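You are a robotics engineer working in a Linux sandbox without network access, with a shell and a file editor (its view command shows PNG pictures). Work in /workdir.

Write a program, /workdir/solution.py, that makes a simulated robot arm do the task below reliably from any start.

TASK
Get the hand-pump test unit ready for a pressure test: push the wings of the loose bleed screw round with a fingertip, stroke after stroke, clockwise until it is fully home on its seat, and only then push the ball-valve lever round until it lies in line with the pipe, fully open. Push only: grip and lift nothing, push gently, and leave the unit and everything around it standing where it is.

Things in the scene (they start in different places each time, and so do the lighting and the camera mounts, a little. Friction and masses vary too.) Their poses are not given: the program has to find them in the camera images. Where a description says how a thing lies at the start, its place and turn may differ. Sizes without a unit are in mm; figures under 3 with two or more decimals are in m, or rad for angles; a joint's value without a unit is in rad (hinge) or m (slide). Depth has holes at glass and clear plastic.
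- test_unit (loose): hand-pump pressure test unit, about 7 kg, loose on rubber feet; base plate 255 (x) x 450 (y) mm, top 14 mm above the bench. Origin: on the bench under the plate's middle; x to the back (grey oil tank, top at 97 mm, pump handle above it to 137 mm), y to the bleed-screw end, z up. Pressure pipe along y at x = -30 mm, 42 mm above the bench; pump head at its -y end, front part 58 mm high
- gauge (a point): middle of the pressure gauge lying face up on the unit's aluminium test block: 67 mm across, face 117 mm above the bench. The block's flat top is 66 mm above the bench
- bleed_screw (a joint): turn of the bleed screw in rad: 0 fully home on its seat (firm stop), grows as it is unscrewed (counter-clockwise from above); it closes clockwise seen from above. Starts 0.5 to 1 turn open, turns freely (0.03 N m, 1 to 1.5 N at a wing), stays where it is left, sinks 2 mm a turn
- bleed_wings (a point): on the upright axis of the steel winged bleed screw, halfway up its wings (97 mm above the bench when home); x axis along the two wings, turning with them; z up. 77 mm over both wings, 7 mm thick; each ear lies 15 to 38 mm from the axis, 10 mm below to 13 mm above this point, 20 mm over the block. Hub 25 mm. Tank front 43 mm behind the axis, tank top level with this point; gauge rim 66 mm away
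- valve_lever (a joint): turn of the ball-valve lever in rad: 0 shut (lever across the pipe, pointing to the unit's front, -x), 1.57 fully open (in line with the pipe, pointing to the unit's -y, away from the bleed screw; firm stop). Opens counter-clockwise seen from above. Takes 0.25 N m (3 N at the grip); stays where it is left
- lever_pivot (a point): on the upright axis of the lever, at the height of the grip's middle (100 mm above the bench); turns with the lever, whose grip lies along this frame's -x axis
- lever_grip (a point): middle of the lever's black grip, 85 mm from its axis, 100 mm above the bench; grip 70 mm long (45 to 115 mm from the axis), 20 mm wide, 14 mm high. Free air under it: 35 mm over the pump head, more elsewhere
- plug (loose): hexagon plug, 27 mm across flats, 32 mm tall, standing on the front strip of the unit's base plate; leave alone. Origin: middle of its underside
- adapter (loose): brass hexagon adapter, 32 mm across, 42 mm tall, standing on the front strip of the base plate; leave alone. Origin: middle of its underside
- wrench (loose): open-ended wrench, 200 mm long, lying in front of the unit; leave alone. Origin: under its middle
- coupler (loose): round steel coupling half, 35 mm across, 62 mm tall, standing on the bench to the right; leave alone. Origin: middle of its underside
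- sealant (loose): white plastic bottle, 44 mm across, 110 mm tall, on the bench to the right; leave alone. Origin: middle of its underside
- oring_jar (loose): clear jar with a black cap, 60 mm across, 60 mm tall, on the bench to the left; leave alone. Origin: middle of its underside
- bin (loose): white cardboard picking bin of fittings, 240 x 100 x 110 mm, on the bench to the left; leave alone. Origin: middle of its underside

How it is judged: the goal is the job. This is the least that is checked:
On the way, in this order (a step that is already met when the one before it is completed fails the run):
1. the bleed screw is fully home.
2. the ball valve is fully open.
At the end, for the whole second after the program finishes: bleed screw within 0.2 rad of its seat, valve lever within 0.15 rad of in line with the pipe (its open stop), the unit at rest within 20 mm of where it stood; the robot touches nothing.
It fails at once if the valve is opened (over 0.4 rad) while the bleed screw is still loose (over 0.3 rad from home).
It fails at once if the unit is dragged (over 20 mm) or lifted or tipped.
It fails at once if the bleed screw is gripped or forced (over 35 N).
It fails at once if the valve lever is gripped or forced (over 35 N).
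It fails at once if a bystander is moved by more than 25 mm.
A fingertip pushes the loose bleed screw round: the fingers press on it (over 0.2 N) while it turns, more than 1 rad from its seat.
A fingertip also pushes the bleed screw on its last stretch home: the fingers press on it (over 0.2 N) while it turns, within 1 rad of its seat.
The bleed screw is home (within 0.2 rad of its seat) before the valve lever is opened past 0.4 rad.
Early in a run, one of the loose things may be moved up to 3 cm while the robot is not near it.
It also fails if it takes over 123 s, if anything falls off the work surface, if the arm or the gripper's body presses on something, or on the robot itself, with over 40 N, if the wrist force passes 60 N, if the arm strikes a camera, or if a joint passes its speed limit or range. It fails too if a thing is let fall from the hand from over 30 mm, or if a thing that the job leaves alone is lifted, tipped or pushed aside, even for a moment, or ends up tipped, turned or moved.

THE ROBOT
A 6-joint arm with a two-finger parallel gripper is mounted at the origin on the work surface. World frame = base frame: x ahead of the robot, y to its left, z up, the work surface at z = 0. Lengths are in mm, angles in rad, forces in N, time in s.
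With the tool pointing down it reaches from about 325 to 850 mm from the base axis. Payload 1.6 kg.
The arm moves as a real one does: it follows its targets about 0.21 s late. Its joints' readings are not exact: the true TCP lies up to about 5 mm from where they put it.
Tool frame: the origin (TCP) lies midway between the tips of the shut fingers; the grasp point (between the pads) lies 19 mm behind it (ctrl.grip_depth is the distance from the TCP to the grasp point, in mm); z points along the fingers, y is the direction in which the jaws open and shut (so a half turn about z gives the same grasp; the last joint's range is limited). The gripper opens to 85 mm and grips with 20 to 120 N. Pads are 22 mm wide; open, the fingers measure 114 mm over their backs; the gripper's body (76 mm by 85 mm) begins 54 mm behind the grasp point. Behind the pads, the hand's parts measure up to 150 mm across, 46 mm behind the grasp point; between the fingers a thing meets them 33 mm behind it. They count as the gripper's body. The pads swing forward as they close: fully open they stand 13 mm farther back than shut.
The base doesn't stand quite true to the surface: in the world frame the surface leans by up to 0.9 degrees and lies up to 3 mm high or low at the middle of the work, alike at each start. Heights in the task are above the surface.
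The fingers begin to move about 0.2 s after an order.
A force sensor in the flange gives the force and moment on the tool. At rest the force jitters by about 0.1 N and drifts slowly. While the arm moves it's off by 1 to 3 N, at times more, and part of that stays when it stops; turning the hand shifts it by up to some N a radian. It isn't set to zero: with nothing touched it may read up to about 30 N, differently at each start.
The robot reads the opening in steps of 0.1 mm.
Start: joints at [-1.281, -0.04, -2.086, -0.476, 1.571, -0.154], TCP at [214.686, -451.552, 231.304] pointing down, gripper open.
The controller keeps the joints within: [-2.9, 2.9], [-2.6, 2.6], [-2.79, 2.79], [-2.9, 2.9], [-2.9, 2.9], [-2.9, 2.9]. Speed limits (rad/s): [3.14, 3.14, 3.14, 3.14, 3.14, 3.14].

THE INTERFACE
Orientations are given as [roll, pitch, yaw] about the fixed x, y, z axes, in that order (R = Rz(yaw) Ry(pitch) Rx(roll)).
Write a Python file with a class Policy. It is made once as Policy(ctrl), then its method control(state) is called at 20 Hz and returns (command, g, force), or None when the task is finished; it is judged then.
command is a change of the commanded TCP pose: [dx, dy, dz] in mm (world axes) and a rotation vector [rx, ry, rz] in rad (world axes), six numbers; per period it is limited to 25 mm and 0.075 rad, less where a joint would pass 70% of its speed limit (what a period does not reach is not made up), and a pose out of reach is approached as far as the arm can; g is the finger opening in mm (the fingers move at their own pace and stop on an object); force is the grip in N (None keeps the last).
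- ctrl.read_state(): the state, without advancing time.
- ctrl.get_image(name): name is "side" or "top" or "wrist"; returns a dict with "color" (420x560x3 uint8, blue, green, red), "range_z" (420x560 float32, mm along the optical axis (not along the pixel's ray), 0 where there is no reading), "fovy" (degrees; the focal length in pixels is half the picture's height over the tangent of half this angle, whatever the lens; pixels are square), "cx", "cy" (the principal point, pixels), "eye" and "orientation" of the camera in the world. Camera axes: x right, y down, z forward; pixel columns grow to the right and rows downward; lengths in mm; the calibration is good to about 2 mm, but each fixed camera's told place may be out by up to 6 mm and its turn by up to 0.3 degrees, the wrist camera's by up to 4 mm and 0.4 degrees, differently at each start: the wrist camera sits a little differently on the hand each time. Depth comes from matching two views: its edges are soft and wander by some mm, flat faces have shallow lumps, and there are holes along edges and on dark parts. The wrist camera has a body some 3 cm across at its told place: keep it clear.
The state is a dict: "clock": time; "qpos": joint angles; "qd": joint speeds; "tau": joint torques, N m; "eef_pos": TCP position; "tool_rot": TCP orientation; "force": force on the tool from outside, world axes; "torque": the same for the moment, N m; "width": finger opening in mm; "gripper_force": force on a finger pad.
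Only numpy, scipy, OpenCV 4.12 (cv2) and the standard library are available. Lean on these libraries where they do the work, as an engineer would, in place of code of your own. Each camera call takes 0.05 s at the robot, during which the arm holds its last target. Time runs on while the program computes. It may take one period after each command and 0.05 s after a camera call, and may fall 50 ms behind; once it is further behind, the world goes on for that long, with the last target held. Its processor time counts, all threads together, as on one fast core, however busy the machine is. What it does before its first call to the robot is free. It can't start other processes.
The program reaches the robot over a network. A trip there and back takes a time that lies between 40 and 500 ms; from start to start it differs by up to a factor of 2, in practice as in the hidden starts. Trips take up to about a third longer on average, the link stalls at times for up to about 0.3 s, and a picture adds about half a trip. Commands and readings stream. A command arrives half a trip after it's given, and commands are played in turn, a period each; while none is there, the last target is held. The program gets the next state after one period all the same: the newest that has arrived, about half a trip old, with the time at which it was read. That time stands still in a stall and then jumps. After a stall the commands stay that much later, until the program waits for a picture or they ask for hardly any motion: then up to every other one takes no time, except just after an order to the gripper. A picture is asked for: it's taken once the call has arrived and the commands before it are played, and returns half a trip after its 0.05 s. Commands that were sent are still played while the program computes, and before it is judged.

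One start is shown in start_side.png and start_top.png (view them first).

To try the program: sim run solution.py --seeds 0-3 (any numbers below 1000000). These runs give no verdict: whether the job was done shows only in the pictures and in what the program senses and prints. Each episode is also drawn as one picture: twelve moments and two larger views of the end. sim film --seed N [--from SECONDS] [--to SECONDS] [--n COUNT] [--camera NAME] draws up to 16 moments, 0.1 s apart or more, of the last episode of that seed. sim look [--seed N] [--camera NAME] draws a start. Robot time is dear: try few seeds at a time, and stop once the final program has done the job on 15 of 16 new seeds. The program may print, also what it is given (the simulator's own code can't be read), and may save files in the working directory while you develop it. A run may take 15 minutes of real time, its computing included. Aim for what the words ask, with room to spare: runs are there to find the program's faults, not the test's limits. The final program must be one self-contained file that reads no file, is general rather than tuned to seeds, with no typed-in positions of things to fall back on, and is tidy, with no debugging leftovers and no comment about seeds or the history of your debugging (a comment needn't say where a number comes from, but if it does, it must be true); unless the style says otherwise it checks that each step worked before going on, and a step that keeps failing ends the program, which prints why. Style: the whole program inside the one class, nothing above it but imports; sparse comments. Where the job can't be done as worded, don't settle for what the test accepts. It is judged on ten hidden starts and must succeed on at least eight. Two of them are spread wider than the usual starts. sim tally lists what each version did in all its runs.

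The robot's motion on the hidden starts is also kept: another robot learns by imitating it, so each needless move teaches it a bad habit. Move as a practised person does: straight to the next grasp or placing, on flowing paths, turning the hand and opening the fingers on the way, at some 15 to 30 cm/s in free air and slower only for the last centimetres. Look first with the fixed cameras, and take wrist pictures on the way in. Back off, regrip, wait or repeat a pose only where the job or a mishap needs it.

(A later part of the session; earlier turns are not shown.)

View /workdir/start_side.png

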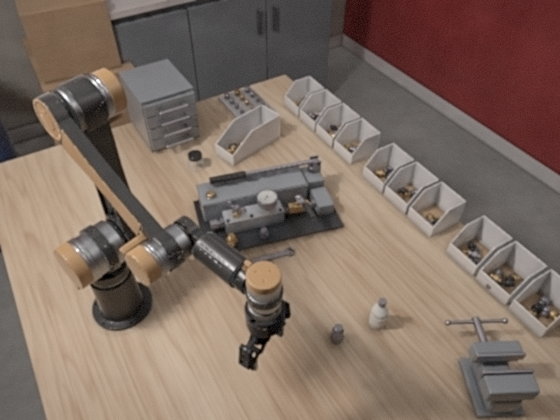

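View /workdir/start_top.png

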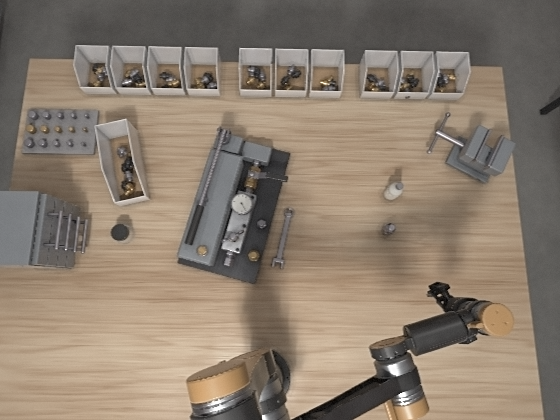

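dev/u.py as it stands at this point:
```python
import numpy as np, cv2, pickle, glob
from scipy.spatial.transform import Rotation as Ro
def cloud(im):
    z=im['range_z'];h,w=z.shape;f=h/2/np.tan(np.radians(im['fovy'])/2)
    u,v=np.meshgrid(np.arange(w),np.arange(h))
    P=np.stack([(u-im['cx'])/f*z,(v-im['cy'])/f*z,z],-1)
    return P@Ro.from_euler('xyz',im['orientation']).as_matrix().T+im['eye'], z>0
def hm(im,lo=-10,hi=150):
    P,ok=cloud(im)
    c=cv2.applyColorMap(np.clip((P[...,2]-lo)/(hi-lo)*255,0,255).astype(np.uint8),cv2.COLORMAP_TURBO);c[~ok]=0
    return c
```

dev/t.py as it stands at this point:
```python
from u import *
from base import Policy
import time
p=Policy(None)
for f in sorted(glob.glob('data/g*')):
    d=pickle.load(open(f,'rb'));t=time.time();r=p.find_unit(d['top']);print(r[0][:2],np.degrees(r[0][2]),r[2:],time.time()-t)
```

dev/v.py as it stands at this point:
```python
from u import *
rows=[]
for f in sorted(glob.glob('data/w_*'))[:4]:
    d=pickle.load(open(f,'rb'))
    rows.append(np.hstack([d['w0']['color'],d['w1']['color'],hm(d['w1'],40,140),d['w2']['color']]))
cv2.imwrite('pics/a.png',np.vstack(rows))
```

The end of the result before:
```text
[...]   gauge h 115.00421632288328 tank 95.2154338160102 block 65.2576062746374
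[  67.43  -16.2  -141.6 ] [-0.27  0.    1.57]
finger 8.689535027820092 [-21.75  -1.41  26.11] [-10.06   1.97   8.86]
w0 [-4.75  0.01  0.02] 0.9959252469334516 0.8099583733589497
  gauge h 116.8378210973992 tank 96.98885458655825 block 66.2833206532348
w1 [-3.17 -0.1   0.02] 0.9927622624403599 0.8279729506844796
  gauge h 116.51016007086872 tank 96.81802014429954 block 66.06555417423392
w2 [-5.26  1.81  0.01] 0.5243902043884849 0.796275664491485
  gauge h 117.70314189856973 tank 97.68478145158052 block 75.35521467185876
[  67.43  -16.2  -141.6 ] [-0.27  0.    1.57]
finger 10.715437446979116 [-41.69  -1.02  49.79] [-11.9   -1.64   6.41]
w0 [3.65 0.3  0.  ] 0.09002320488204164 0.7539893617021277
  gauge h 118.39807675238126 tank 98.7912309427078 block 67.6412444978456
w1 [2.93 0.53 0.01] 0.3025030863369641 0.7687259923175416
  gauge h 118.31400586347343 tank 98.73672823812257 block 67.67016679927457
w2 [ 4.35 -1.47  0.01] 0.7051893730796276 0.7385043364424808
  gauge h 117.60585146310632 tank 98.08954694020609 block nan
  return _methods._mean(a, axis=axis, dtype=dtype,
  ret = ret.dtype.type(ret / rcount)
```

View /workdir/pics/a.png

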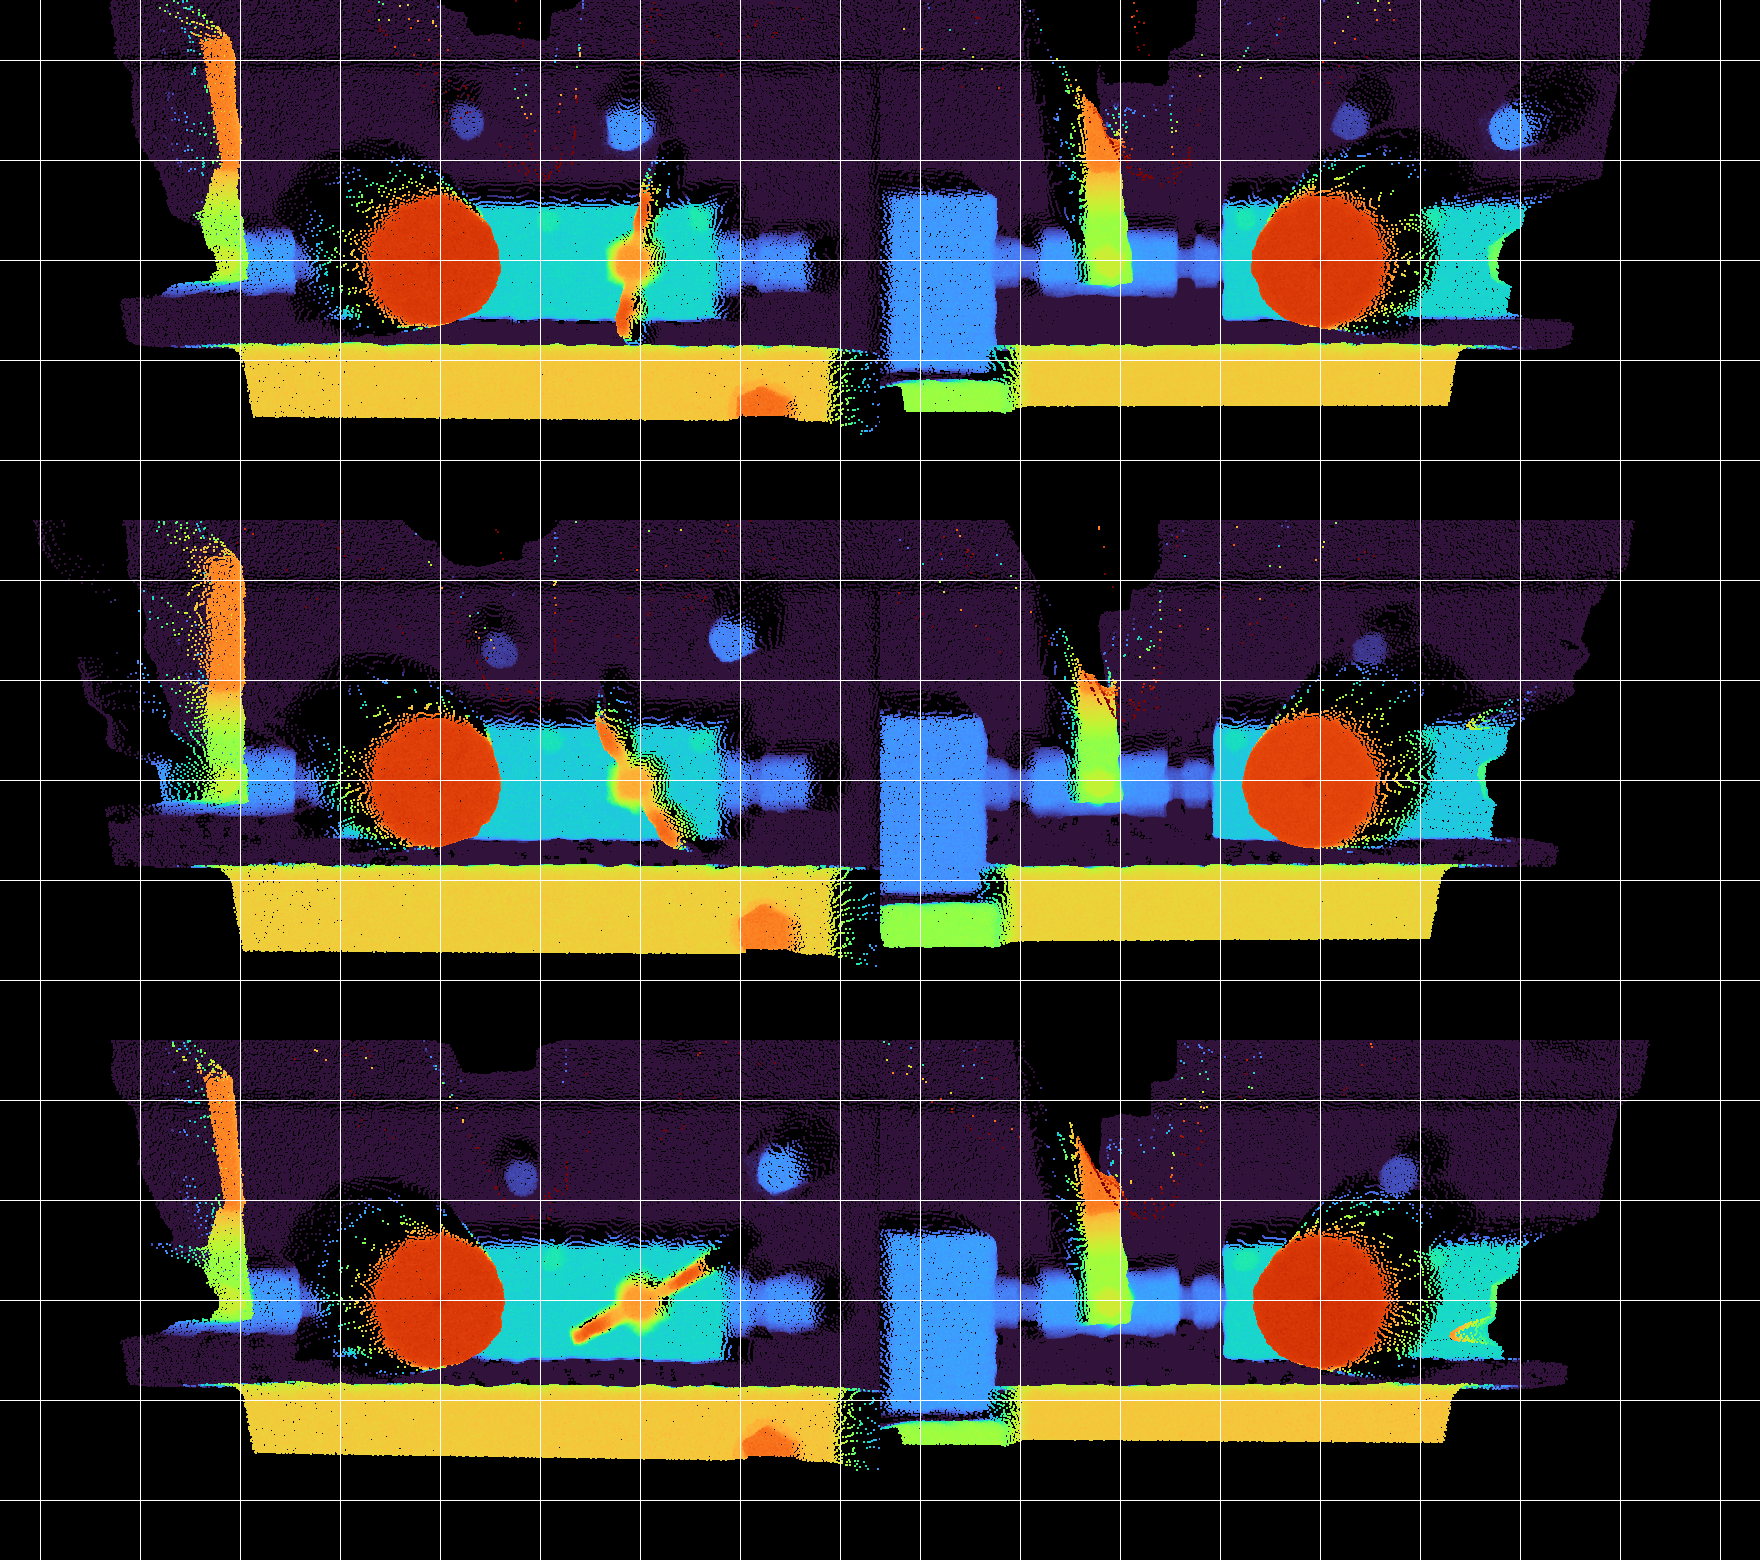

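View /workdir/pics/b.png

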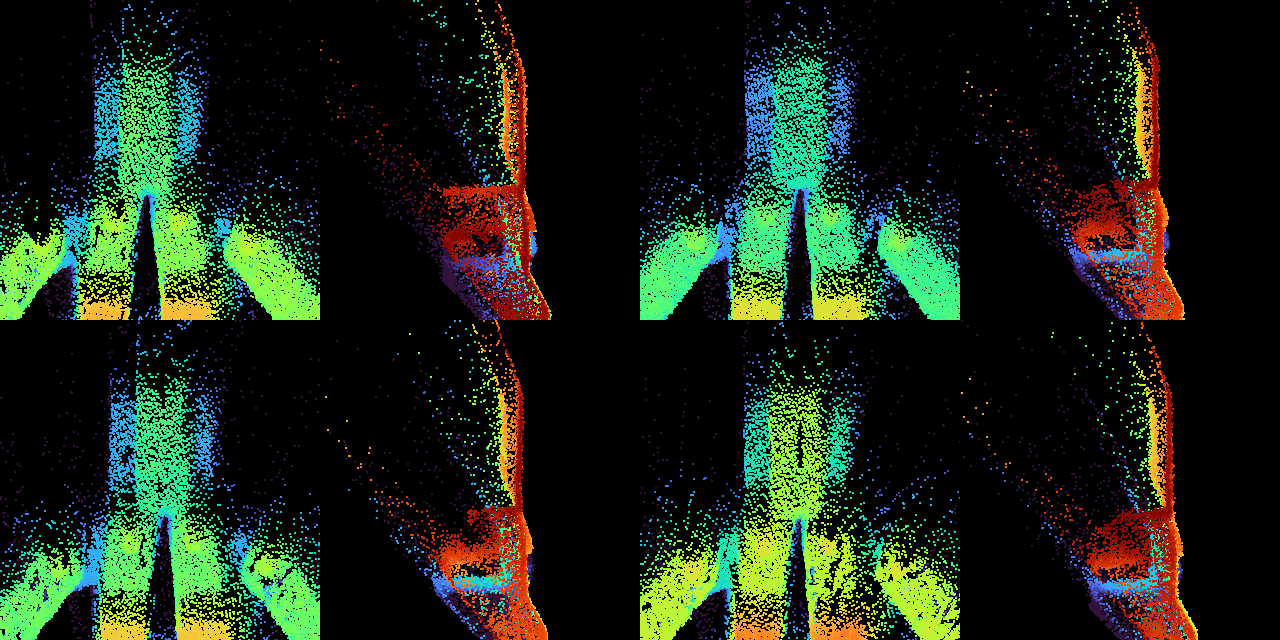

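```bash
cd /workdir; cat > dev/vis.py <<'E'
    CAMERA_AT = np.array([67.43, -16.2, -141.6])
    def wrist_points(self, image):
        pts, ok = self.cloud(image)
        pts = pts[ok]
        tool = Rotation.from_euler("xyz", image["orientation"]).as_matrix() @ Rotation.from_euler('xyz',[-0.2708,0,np.pi/2]).as_matrix().T
        local = (pts - image["eye"]) @ tool + self.CAMERA_AT
        pads = local[(abs(local[:, 2] + 20) < 8) & (abs(local[:, 1]) < 20)&(local[:,0]>0)]
        face = pads[pads[:, 0] > np.percentile(pads[:, 0], 85) - 1.5]
        shift = np.array([np.median(face[:, 0]) - 11, np.percentile(face[:, 1], [5, 95]).mean(), 0])
        print('shift',shift,np.percentile(face[:, 1], [5, 95]))
        return pts[local[:, 2] > 20] - tool @ shift
    def survey(self,image):
        pts=self.wrist_points(image)
        pose,fit=self.fit_unit(pts[:,:2],pts[:,2]-self.bench,self.unit,(12,4,1.5))
        u=(pts[:,:2]-pose[:2])@self.rot(pose[2])
        self.bench=np.median(pts[np.hypot(*u.T)<25,2])-117
        h=pts[:,2]-self.bench
        g=u[(np.hypot(*u.T)<42)&(h>113)]
        gc=cv2.fitEllipse(cv2.convexHull(g.astype(np.float32)))
        w=u[(np.hypot(u[:,0],u[:,1]-100)<45)&(h>101.5)&(h<118)]
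        c=w.mean(0);e=np.linalg.eigh(np.cov(w.T))[1][:,1]
        along=(w-c)@e; c2=c+e*np.percentile(along,[1,99]).mean()
        ang=np.arctan2(e[1],e[0])%np.pi
        print('gauge',np.round(gc[0],1),np.round(gc[1],1),'wing',c.round(1),c2.round(1),np.ptp(np.percentile(along,[1,99])).round(1),np.degrees(ang).round(1),len(w),'hub h',np.median(h[np.hypot(*(u-c2).T)<6]).round(1))
        pose[:2]+=self.rot(pose[2])@(c2-[0,100])
        self.unit=pose
        return ang
E
cat > dev/t.py <<'E'
from u import *
exec(open('dev/base.py').read()+open('dev/vis.py').read())
Policy.run=lambda s:None
p=Policy(None)
w=pickle.load(open(sorted(glob.glob('data/g*'))[0],'rb'))
Rt=Ro.from_euler('xyz',w['st']['tool_rot']).as_matrix();Rw=Ro.from_euler('xyz',w['wrist']['orientation']).as_matrix();print(Ro.from_matrix(Rt.T@Rw).as_euler('xyz'))
for f in sorted(glob.glob('data/w_*')):
    d=pickle.load(open(f,'rb'))
    for n in('w0','w1'):
        p.unit=d['unit'].copy();p.bench=0;p.survey(d[n]);print('   ',p.unit)
E
python3 dev/t.py
```

```text
[-2.65649938e-01  2.25968495e-04  1.57081913e+00]
shift [-1.25310061 -3.8439141   0.        ] [-9.4907552   1.80292701]
gauge [ 0.5 -2. ] [63.9 66.3] wing [ 2.9 97.2] [ 1.5 97.5] 70.1 169.9 1348 hub h 104.2
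    [ 6.85243928e+02 -2.07873988e+01  2.83495219e-01]
shift [-1.21253399 -4.06064321  0.        ] [-9.7769708   1.65568437]
gauge [ 0.8 -4.5] [65.5 68.9] wing [ 3.5 95.6] [ 1.6 96. ] 71.9 170.8 2145 hub h 104.1
    [ 6.85518149e+02 -2.00898873e+01  2.83121095e-01]
shift [-2.94036107 -0.20679316  0.        ] [-6.09847788  5.68489155]
gauge [ 0.4 -2.4] [64.5 65.5] wing [ 3.8 98.9] [ 1.9 97.7] 70.7 31.7 1216 hub h 102.5
    [ 5.42553971e+02 -3.98962269e+00  3.60090677e-01]
shift [-3.06431903 -0.34718043  0.        ] [-6.45154823  5.75718737]
gauge [ 1.9 -4.6] [65.7 68.1] wing [ 3.8 96.5] [ 3. 96.] 71.1 31.2 1869 hub h 102.9
    [ 5.42925446e+02 -3.28470805e+00  3.60130483e-01]
shift [-1.9147538   0.28792691  0.        ] [-5.4439345   6.01978831]
gauge [ 0.5 -1.1] [65.7 65.8] wing [ 2.2 98.1] [ 1.8 98.8] 69.7 118.9 1263 hub h 103.8
    [586.29704432  30.5563832   -1.36132647]
shift [-2.04568069  0.19613033  0.        ] [-5.64994512  6.04220578]
gauge [ 0.5 -3.3] [65.5 69. ] wing [ 1.9 97.5] [ 2.1 97.2] 71.2 119.2 2340 hub h 103.9
    [586.56143593  29.63038695  -1.36088272]
shift [ 0.61073573 -1.09826232  0.        ] [-7.01586451  4.81933986]
gauge [ 0.3 -0.9] [64.6 64.8] wing [-1.7 99.6] [-0.8 98.4] 70.1 128.0 1409 hub h 103.3
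    [573.07792219 -57.6900432    1.4978612 ]
shift [ 0.49423931 -1.09484293  0.        ] [-7.02332796  4.8336421 ]
gauge [ 0.9 -1.3] [65.7 67.4] wing [-0.1 99.2] [ 0.9 98.1] 70.2 131.1 2160 hub h 103.3
    [572.82491624 -55.9355878    1.50239608]
```

```bash
cd /workdir; sed -i 's/-0.2708/-0.2656/' dev/vis.py
(cat dev/base.py dev/vis.py; cat <<'E'
    NAME='p'
    def arc(self,th,h=90):
        return self.at(31*np.cos(th),100+31*np.sin(th),h,0.5*(th-np.pi))
    def run(self):
        self.start()
        yield from self.plan([self.at(-45*self.side,60,175)],280)
        yield from self.hold(.3)
        self.d['w0']=self.ctrl.get_image('wrist')
        w=self.survey(self.d['w0'])
        self.d['unit2']=self.unit.copy(); self.d['w']=w; self.d['flip']=self.flip; self.d['bench']=self.bench
        r=np.radians
        done=False
        for k in range(4):
            w=(w-r(75))%np.pi+r(75)
            th=w+r(55)
            print('wing',np.degrees(w))
            self.tag='move'
            yield from self.plan([np.r_[self.cmd[:2],self.bench+128,self.cmd[3]] if k else self.arc(th,140),self.arc(th,128),self.arc(th)],[100,150,60],4)
            yield from self.hold(.6)
            self.tag='push%d'%k
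            F=[]
            while th>r(70):
                th-=7/31*.05
                yield self.arc(th)
                F.append(self.state['force'])
                if len(F)>10 and np.linalg.norm(F[-1]-np.median(F[-30:-5],0))>4.5:
                    done=True;break
            if done:
                self.tag='hold'
                q=(self.state['eef_pos'][:2]-self.unit[:2])@self.rot(self.unit[2])-[0,100]
                print('stop at',np.degrees(np.arctan2(q[1],q[0])),'cmd',np.degrees(th))
                th+=.12
                yield self.arc(th)
                yield from self.hold(1.2)
                break
            w=th-r(36)
        self.tag='out'
        yield from self.plan([self.arc(th+.15),self.arc(th+.15,135),self.at(-45*self.side,60,175)],[30,100,150],3)
        yield from self.hold(.3)
        self.d['w1']=self.ctrl.get_image('wrist')
        self.survey(self.d['w1'])
E
) > dev/e2.py; sim run dev/e2.py --seeds 0-2
cat > dev/pl.py <<'E'
from u import *
import sys
def plot(series,W=1600,H=300,lo=-10,hi=25,marks=()):
    im=np.full((H,W,3),255,np.uint8);n=len(series[0])
    for v in range(int(lo),int(hi),5):
        y=int(H-(v-lo)/(hi-lo)*H);cv2.line(im,(0,y),(W,y),(210,210,210));cv2.putText(im,str(v),(0,y),0,.4,(0,0,0))
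    for i,t in marks: cv2.line(im,(i*W//n,0),(i*W//n,H),(150,150,150));cv2.putText(im,t,(i*W//n,12),0,.4,(0,0,0))
    for s,c in zip(series,[(0,0,255),(0,160,0),(255,0,0),(0,0,0),(255,0,255)]):
        cv2.polylines(im,[np.c_[np.arange(n)*W/n,H-(np.array(s)-lo)/(hi-lo)*H].astype(np.int32)],False,c)
    return im
if __name__=='__main__':
  out=[]
  for f in sorted(glob.glob('data/%s_*'%sys.argv[1])):
    d=pickle.load(open(f,'rb'));L=d['log'];F=np.array([l[2]['force'] for l in L])
    i0=[i for i,l in enumerate(L) if l[0].startswith('push')][0]
    F=F-F[i0]
    out.append(plot([*F.T,[l[2]['gripper_force'] for l in L]],lo=-20,hi=20,marks=[(i,L[i][0]) for i in range(1,len(L)) if L[i][0]!=L[i-1][0]]))
    h=[i for i,l in enumerate(L) if l[0]=='hold']
    np.set_printoptions(precision=2,suppress=True,linewidth=200)
    if h:
      print(f)
      for i in range(h[0]-8,h[-1]): print(i,L[i][2]['clock'],L[i][1][:3]-L[h[0]][1][:3],L[i][2]['eef_pos']-L[h[0]][1][:3],F[i],L[i][2]['width'],L[i][2]['gripper_force'])
  cv2.imwrite('pics/a.png',np.vstack(out))
E
python3 dev/pl.py p
```

View /workdir/pics/a.png

```text
seed 0: ran (49.07 s, 0.3 s of it while the program computed)
  peaks (forces smoothed over 0.04 s; joint_speed as a share of its limit): {'wrist_N': 37.99, 'joint_speed': 0.23}
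  printed:
    [591.23893252  34.26834666  -1.37803001] [-0.00529045  0.00545792 -0.46642344] 21.686068 0.7967231021299837 0.33206611799999997
    shift [-1.35959329  0.38770447  0.        ] [-5.57406652  6.34947547]
    gauge [ 0.9 -1. ] [65.3 66.8] wing [ 1.9 99.1] [ 2. 99.] 70.9 118.3 1662 hub h 104.0
    wing 118.28145173740756
    wing 213.77939842345288
    wing 213.5379457940886
    stop at -143.49363780084505 cmd 204.49605030607762
    shift [-1.5452159   0.33052808  0.        ] [-5.47533678  6.13639293]
    gauge [ 0.8 -2.1] [64.7 67.9] wing [ 3.4 98. ] [ 2.4 98. ] 70.0 179.7 1371 hub h 102.3
seed 1: ran (52.51 s, 0.31 s of it while the program computed)
  peaks (forces smoothed over 0.04 s; joint_speed as a share of its limit): {'wrist_N': 13.96, 'joint_speed': 0.24}
  printed:
    [ 6.81840272e+02 -9.21919697e+00  2.75000741e-01] [-4.04612908e-03  9.43101464e-03 -1.11478859e+01] 25.270914 0.6990952884502408 0.34986340000000005
    shift [-0.73294737 -3.77458006  0.        ] [-9.77401244  2.22485232]
    gauge [ 0.5 -2.9] [65.3 66.9] wing [ 2.5 96.7] [ 1.4 96.9] 70.4 169.5 1700 hub h 104.1
    wing 169.45121225152246
    wing 213.84502011380272
    wing 213.60356748443846
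    stop at -145.6853216526799 cmd 204.56167199642746
    shift [-0.68922743 -4.04039525  0.        ] [-9.85190198  1.77111148]
    gauge [ 0.6 -1.1] [64.5 67.1] wing [ 3.3 98.6] [ 1.6 98.6] 71.0 179.7 1456 hub h 102.3
seed 2: ran (38.23 s, 0.24 s of it while the program computed)
  peaks (forces smoothed over 0.04 s; joint_speed as a share of its limit): {'wrist_N': 24.57, 'joint_speed': 0.24}
  printed:
    [ 5.46356662e+02 -2.49100397e-02  3.57178915e-01] [-1.75178534e-03  5.23625801e-03  3.30993780e+00] 23.905651 0.7305125014141871 0.28658951099999996
    shift [-2.35636066 -0.48981292  0.        ] [-6.50774499  5.52811916]
    gauge [ 0.4 -2.2] [65.1 67.6] wing [ 3.2 98.6] [ 1.8 97.7] 70.2 31.5 1483 hub h 102.7
    wing 211.47597356090304
    wing 213.82207226438774
    stop at -146.50043797805395 cmd 199.605074110679
    shift [-2.30118632 -0.3419134   0.        ] [-6.32824173  5.64441493]
    gauge [ 0.5 -0.7] [65.1 67.4] wing [ 3.2 99.2] [ 1.7 99.2] 70.5 179.5 1078 hub h 101.5
seed 0 drawn, picture: /workdir/pics/film_13_0.png
seed 1 drawn, picture: /workdir/pics/film_13_1.png
seed 2 drawn, picture: /workdir/pics/film_13_2.png
3 run
data/p_25672.pkl
914 46.8917 [-0.92  0.87  0.  ] [ 3.1  -2.2   0.49] [ 2.31 -1.14 -0.22] -0.0 0.6038162595881147
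915 46.9417 [-1.17  1.12  0.  ] [ 2.83 -2.03  0.53] [ 1.72 -0.77 -0.08] -0.0 0.6058017736388877
916 46.9833 [-1.42  1.37  0.  ] [ 2.6  -1.91  0.53] [ 1.85 -1.24  0.4 ] -0.0 0.5996008165274702
917 47.025 [-1.66  1.62  0.  ] [ 2.38 -1.7   0.54] [ 1.84 -1.37  0.31] -0.0 0.6059589712866398
918 47.075 [-1.9   1.88  0.  ] [ 2.11 -1.54  0.53] [ 1.98 -0.82  0.01] -0.0 0.6021669723878631
919 47.1333 [-2.14  2.13  0.  ] [ 1.8  -1.26  0.56] [ 2.2  -1.35 -0.13] -0.0 0.7266496358828078
920 47.1833 [-2.37  2.39  0.  ] [ 1.6  -1.15  0.59] [ 3.43 -2.49 -1.  ] -0.0 1.1954419786798098
921 47.2333 [-2.6   2.66  0.  ] [ 1.43 -1.09  0.65] [ 4.31 -3.07 -1.26] -0.0 1.5670945097406275
922 47.2917 [0. 0. 0.] [ 1.19 -1.    0.68] [ 5.46 -3.66 -1.63] -0.0 2.0080647384747863
923 47.3417 [0. 0. 0.] [ 1.01 -0.95  0.72] [ 6.23 -4.36 -2.1 ] -0.0 2.3993226746097207
924 47.3583 [0. 0. 0.] [ 0.93 -0.94  0.72] [ 6.26 -4.46 -2.41] -0.0 2.511568176560104
925 47.4083 [0. 0. 0.] [ 0.78 -0.91  0.77] [ 7.08 -5.45 -2.17] -0.0 2.800804143771529
926 47.4583 [0. 0. 0.] [ 0.59 -0.86  0.81] [ 8.03 -5.45 -2.29] -0.0 3.0845872778445482
927 47.5417 [0. 0. 0.] [ 0.28 -0.8   0.85] [ 9.63 -6.03 -3.24] -0.0 3.5635110083967447
928 47.5917 [0. 0. 0.] [ 0.09 -0.75  0.88] [ 9.78 -7.03 -3.57] -0.0 3.8362279627472162
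929 47.65 [0. 0. 0.] [-0.09 -0.71  0.92] [11.07 -6.91 -4.24] -0.0 4.215243612416089
930 47.7 [0. 0. 0.] [-0.26 -0.71  0.96] [11.28 -7.35 -4.55] -0.0 4.47097328491509
931 47.7417 [0. 0. 0.] [-0.42 -0.64  0.95] [12.16 -7.17 -4.79] -0.0 4.728598287329078
932 47.7583 [0. 0. 0.] [-0.42 -0.66  0.97] [12.2  -7.4  -4.93] -0.0 4.7377788461744785
933 47.8083 [0. 0. 0.] [-0.42 -0.66  0.97] [11.46 -7.62 -3.83] -0.0 4.69919353723526
934 47.8583 [0. 0. 0.] [-0.4  -0.67  0.97] [11.35 -7.41 -3.74] -0.0 4.766906127333641
935 47.9417 [0. 0. 0.] [-0.15 -0.7   1.23] [10.13 -7.36 -5.16] -0.0 4.408937338739634
936 47.9917 [0. 0. 0.] [-0.09 -0.71  1.28] [10.1  -6.77 -5.88] -0.0 4.213985139504075
937 48.025 [0. 0. 0.] [-0.06 -0.75  1.33] [ 9.02 -6.8  -4.83] -0.0 4.126091036014259
938 48.075 [0. 0. 0.] [-0.02 -0.76  1.35] [ 9.09 -6.88 -5.37] -0.0 4.043951751664281
939 48.15 [0. 0. 0.] [ 0.01 -0.76  1.37] [ 9.2  -6.74 -5.63] -0.0 3.997572544030845
940 48.2 [0. 0. 0.] [ 0.01 -0.75  1.38] [ 9.46 -6.76 -5.95] -0.0 3.985563889145851
941 48.2417 [0. 0. 0.] [ 0.04 -0.75  1.4 ] [ 9.21 -6.66 -5.91] -0.0 3.9801789494231343
942 48.2917 [0. 0. 0.] [ 0.04 -0.73  1.41] [ 9.23 -6.47 -5.85] -0.0 3.975963913835585
943 48.3417 [0. 0. 0.] [ 0.   -0.74  1.36] [ 9.25 -6.71 -5.74] -0.0 3.9733383944258094
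944 48.3917 [0. 0. 0.] [ 0.03 -0.74  1.39] [ 8.13 -6.59 -5.2 ] -0.0 3.9561318419873714
data/p_26818.pkl
606 32.0083 [-0.92  0.88  0.  ] [ 4.99 -3.63  0.41] [ 1.39 -1.7  -1.12] -0.0 0.729640552932409
607 32.0583 [-1.16  1.13  0.  ] [ 4.71 -3.39  0.42] [ 1.94 -1.13 -1.41] -0.0 0.7106611538914365
608 32.1083 [-1.41  1.38  0.  ] [ 4.46 -3.18  0.46] [ 2.46 -2.23 -1.92] -0.0 0.6904564771130595
609 32.1583 [-1.65  1.63  0.  ] [ 4.21 -3.    0.51] [ 2.66 -1.36 -1.46] -0.0 0.6713259671795413
610 32.2167 [-1.88  1.89  0.  ] [ 3.88 -2.76  0.5 ] [ 2.62 -1.42 -1.09] -0.0 0.6579291282351107
611 32.2667 [-2.12  2.15  0.  ] [ 3.62 -2.57  0.54] [ 3.03 -1.43 -1.41] -0.0 0.6508543274242129
612 32.3167 [-2.35  2.41  0.  ] [ 3.35 -2.4   0.54] [ 3.56 -1.64 -1.81] -0.0 0.9253352498694767
613 32.3667 [-2.58  2.68  0.  ] [ 3.22 -2.27  0.66] [ 5.03 -2.58 -2.24] -0.0 1.4707917113179292
614 32.4 [0. 0. 0.] [ 3.06 -2.24  0.65] [ 5.18 -3.34 -3.2 ] -0.0 1.8010830727871507
615 32.45 [0. 0. 0.] [ 2.87 -2.15  0.68] [ 5.94 -3.64 -3.51] -0.0 2.3041112010832876
616 32.475 [0. 0. 0.] [ 2.8  -2.07  0.75] [ 6.58 -4.17 -3.82] -0.0 2.5659079500474036
617 32.55 [0. 0. 0.] [ 2.52 -2.01  0.76] [ 7.78 -4.94 -4.57] -0.0 3.2178509049117565
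618 32.6 [0. 0. 0.] [ 2.38 -2.    0.86] [ 8.61 -6.16 -4.98] -0.0 3.5409023333340883
619 32.675 [0. 0. 0.] [ 2.1 -1.9  0.9] [10.8  -5.98 -6.4 ] -0.0 4.146533436141908
620 32.725 [0. 0. 0.] [ 1.93 -1.89  0.94] [10.84 -6.64 -5.96] -0.0 4.489603657275438
621 32.775 [0. 0. 0.] [ 1.76 -1.81  1.  ] [12.37 -7.43 -6.96] -0.0 4.911464815959334
622 32.825 [0. 0. 0.] [ 1.58 -1.8   1.01] [13.47 -7.54 -8.29] -0.0 5.318030845373869
623 32.875 [0. 0. 0.] [ 1.43 -1.73  1.08] [13.22 -8.44 -7.82] -0.0 5.660865716636181
624 32.925 [0. 0. 0.] [ 1.25 -1.69  1.11] [14.83 -9.17 -8.74] -0.0 6.086025210097432
625 32.975 [0. 0. 0.] [ 1.09 -1.65  1.12] [15.5  -9.15 -9.78] -0.0 6.504561826586723
626 33.025 [0. 0. 0.] [ 0.95 -1.58  1.16] [ 17.07  -9.97 -10.45] -0.0 6.926135206595063
627 33.0667 [0. 0. 0.] [ 0.82 -1.59  1.22] [ 16.14 -10.98  -9.22] -0.0 7.152583552524447
628 33.1 [0. 0. 0.] [ 0.72 -1.54  1.26] [ 16.58 -11.03 -10.56] -0.0 7.4612130504101515
629 33.15 [0. 0. 0.] [ 0.55 -1.48  1.27] [ 18.04 -12.14 -11.38] -0.0 7.8954423777759075
630 33.2 [0. 0. 0.] [ 0.41 -1.44  1.3 ] [ 19.19 -12.43 -12.43] -0.0 8.3060123026371
631 33.25 [0. 0. 0.] [ 0.45 -1.48  1.35] [ 19.43 -12.94 -12.69] -0.0 8.326032534241676
632 33.325 [0. 0. 0.] [ 0.51 -1.51  1.37] [ 19.54 -11.51 -11.75] -0.0 8.192672599107027
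633 33.375 [0. 0. 0.] [ 0.63 -1.57  1.47] [ 16.28 -11.62 -10.63] -0.0 7.569551412016153
634 33.425 [0. 0. 0.] [ 0.74 -1.63  1.52] [ 16.63 -10.55 -11.86] -0.0 7.158289812505245
635 33.475 [0. 0. 0.] [ 0.79 -1.64  1.57] [ 14.45 -10.91  -9.91] -0.0 6.890254346653819
636 33.5167 [0. 0. 0.] [ 0.85 -1.68  1.63] [ 14.5  -10.45 -10.23] -0.0 6.781701967120171
data/p_27409.pkl
827 42.9667 [0.94 0.85 0.  ] [-2.94 -4.22  0.43] [-2.65 -0.91 -0.11] -0.0 0.6465895642759278
828 43.025 [1.21 1.08 0.  ] [-2.68 -3.87  0.44] [-2.56 -1.21 -0.14] -0.0 0.6425546671380289
829 43.075 [1.47 1.31 0.  ] [-2.46 -3.62  0.45] [-2.44 -1.19  0.33] -0.0 0.6445514268125407
830 43.125 [1.74 1.53 0.  ] [-2.25 -3.36  0.45] [-2.55 -0.92 -0.04] -0.0 0.6379475527501199
831 43.175 [2.02 1.75 0.  ] [-2.02 -3.07  0.48] [-1.96 -0.97 -0.04] -0.0 0.6385517700982746
832 43.225 [2.29 1.96 0.  ] [-1.84 -2.88  0.42] [-3.64 -1.88  0.74] -0.0 1.2370517675299197
833 43.275 [2.57 2.18 0.  ] [-1.68 -2.75  0.35] [-4.55 -2.51  1.45] -0.0 1.9140903535299003
834 43.325 [2.85 2.39 0.  ] [-1.54 -2.62  0.25] [-5.89 -2.72  1.76] -0.0 2.6608256273902953
835 43.375 [0. 0. 0.] [-1.38 -2.48  0.27] [-7.7  -3.05  1.93] -0.0 3.4395350329577923
836 43.425 [0. 0. 0.] [-1.26 -2.28  0.16] [-9.28 -3.79  3.15] -0.0 4.2247611517086625
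837 43.475 [0. 0. 0.] [-1.12 -2.17  0.11] [-10.65  -4.33   4.35] -0.0 5.032818121835589
838 43.525 [0. 0. 0.] [-0.97 -2.02  0.09] [-12.46  -4.55   5.27] -0.0 5.8589634206146
839 43.575 [0. 0. 0.] [-0.84 -1.91  0.04] [-13.97  -4.98   5.83] -0.0 6.699694599956274
840 43.6417 [0. 0. 0.] [-0.67 -1.7  -0.02] [-15.88  -5.72   7.78] -0.0 7.856251336634159
841 43.6917 [0. 0. 0.] [-0.54 -1.57 -0.11] [-17.84  -5.87   8.72] -0.0 8.747009485960007
842 43.7417 [0. 0. 0.] [-0.41 -1.46 -0.14] [-20.08  -5.96   9.79] -0.0 9.655762407928705
843 43.7917 [0. 0. 0.] [-0.24 -1.28 -0.16] [-21.16  -6.66  10.7 ] -0.0 10.582666844129562
844 43.8417 [0. 0. 0.] [-0.1  -1.15 -0.19] [-23.24  -7.04  11.52] -0.0 11.531790979206562
845 43.875 [0. 0. 0.] [-0.01 -1.04 -0.22] [-23.85  -7.54  12.15] -0.0 12.184215411543846
846 43.875 [0. 0. 0.] [-0.01 -1.04 -0.22] [-23.85  -7.54  12.15] -0.0 12.184215411543846
847 43.875 [0. 0. 0.] [-0.01 -1.04 -0.22] [-23.85  -7.54  12.15] -0.0 12.184215411543846
848 44.0417 [0. 0. 0.] [ 0.45 -0.6  -0.36] [-30.38  -9.22  16.37] -0.0 15.535281412303448
849 44.0833 [0. 0. 0.] [ 0.6  -0.5  -0.41] [-32.35  -9.15  17.03] -0.0 16.395546421408653
850 44.1333 [0. 0. 0.] [ 0.66 -0.4  -0.44] [-33.15  -9.39  17.58] -0.0 17.07186609506607
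851 44.1833 [0. 0. 0.] [ 0.67 -0.43 -0.41] [-32.96  -9.27  17.69] -0.0 17.049242444336414
852 44.2333 [0. 0. 0.] [ 0.62 -0.57 -0.49] [-32.7  -10.18  17.9 ] -0.0 16.87376394867897
853 44.2833 [0. 0. 0.] [ 0.49 -0.67 -0.54] [-30.55  -9.79  18.22] -0.0 15.858661495149136
854 44.2833 [0. 0. 0.] [ 0.49 -0.67 -0.54] [-30.55  -9.79  18.22] -0.0 15.858661495149136
855 44.3333 [0. 0. 0.] [ 0.43 -0.8  -0.45] [-30.16  -9.91  17.05] -0.0 15.013768784701824
856 44.3833 [0. 0. 0.] [ 0.34 -0.93 -0.44] [-28.69  -9.92  16.42] -0.0 14.402863942086697
857 44.4333 [0. 0. 0.] [ 0.23 -0.96 -0.49] [-27.54  -9.19  16.26] -0.0 13.971929959952831
```

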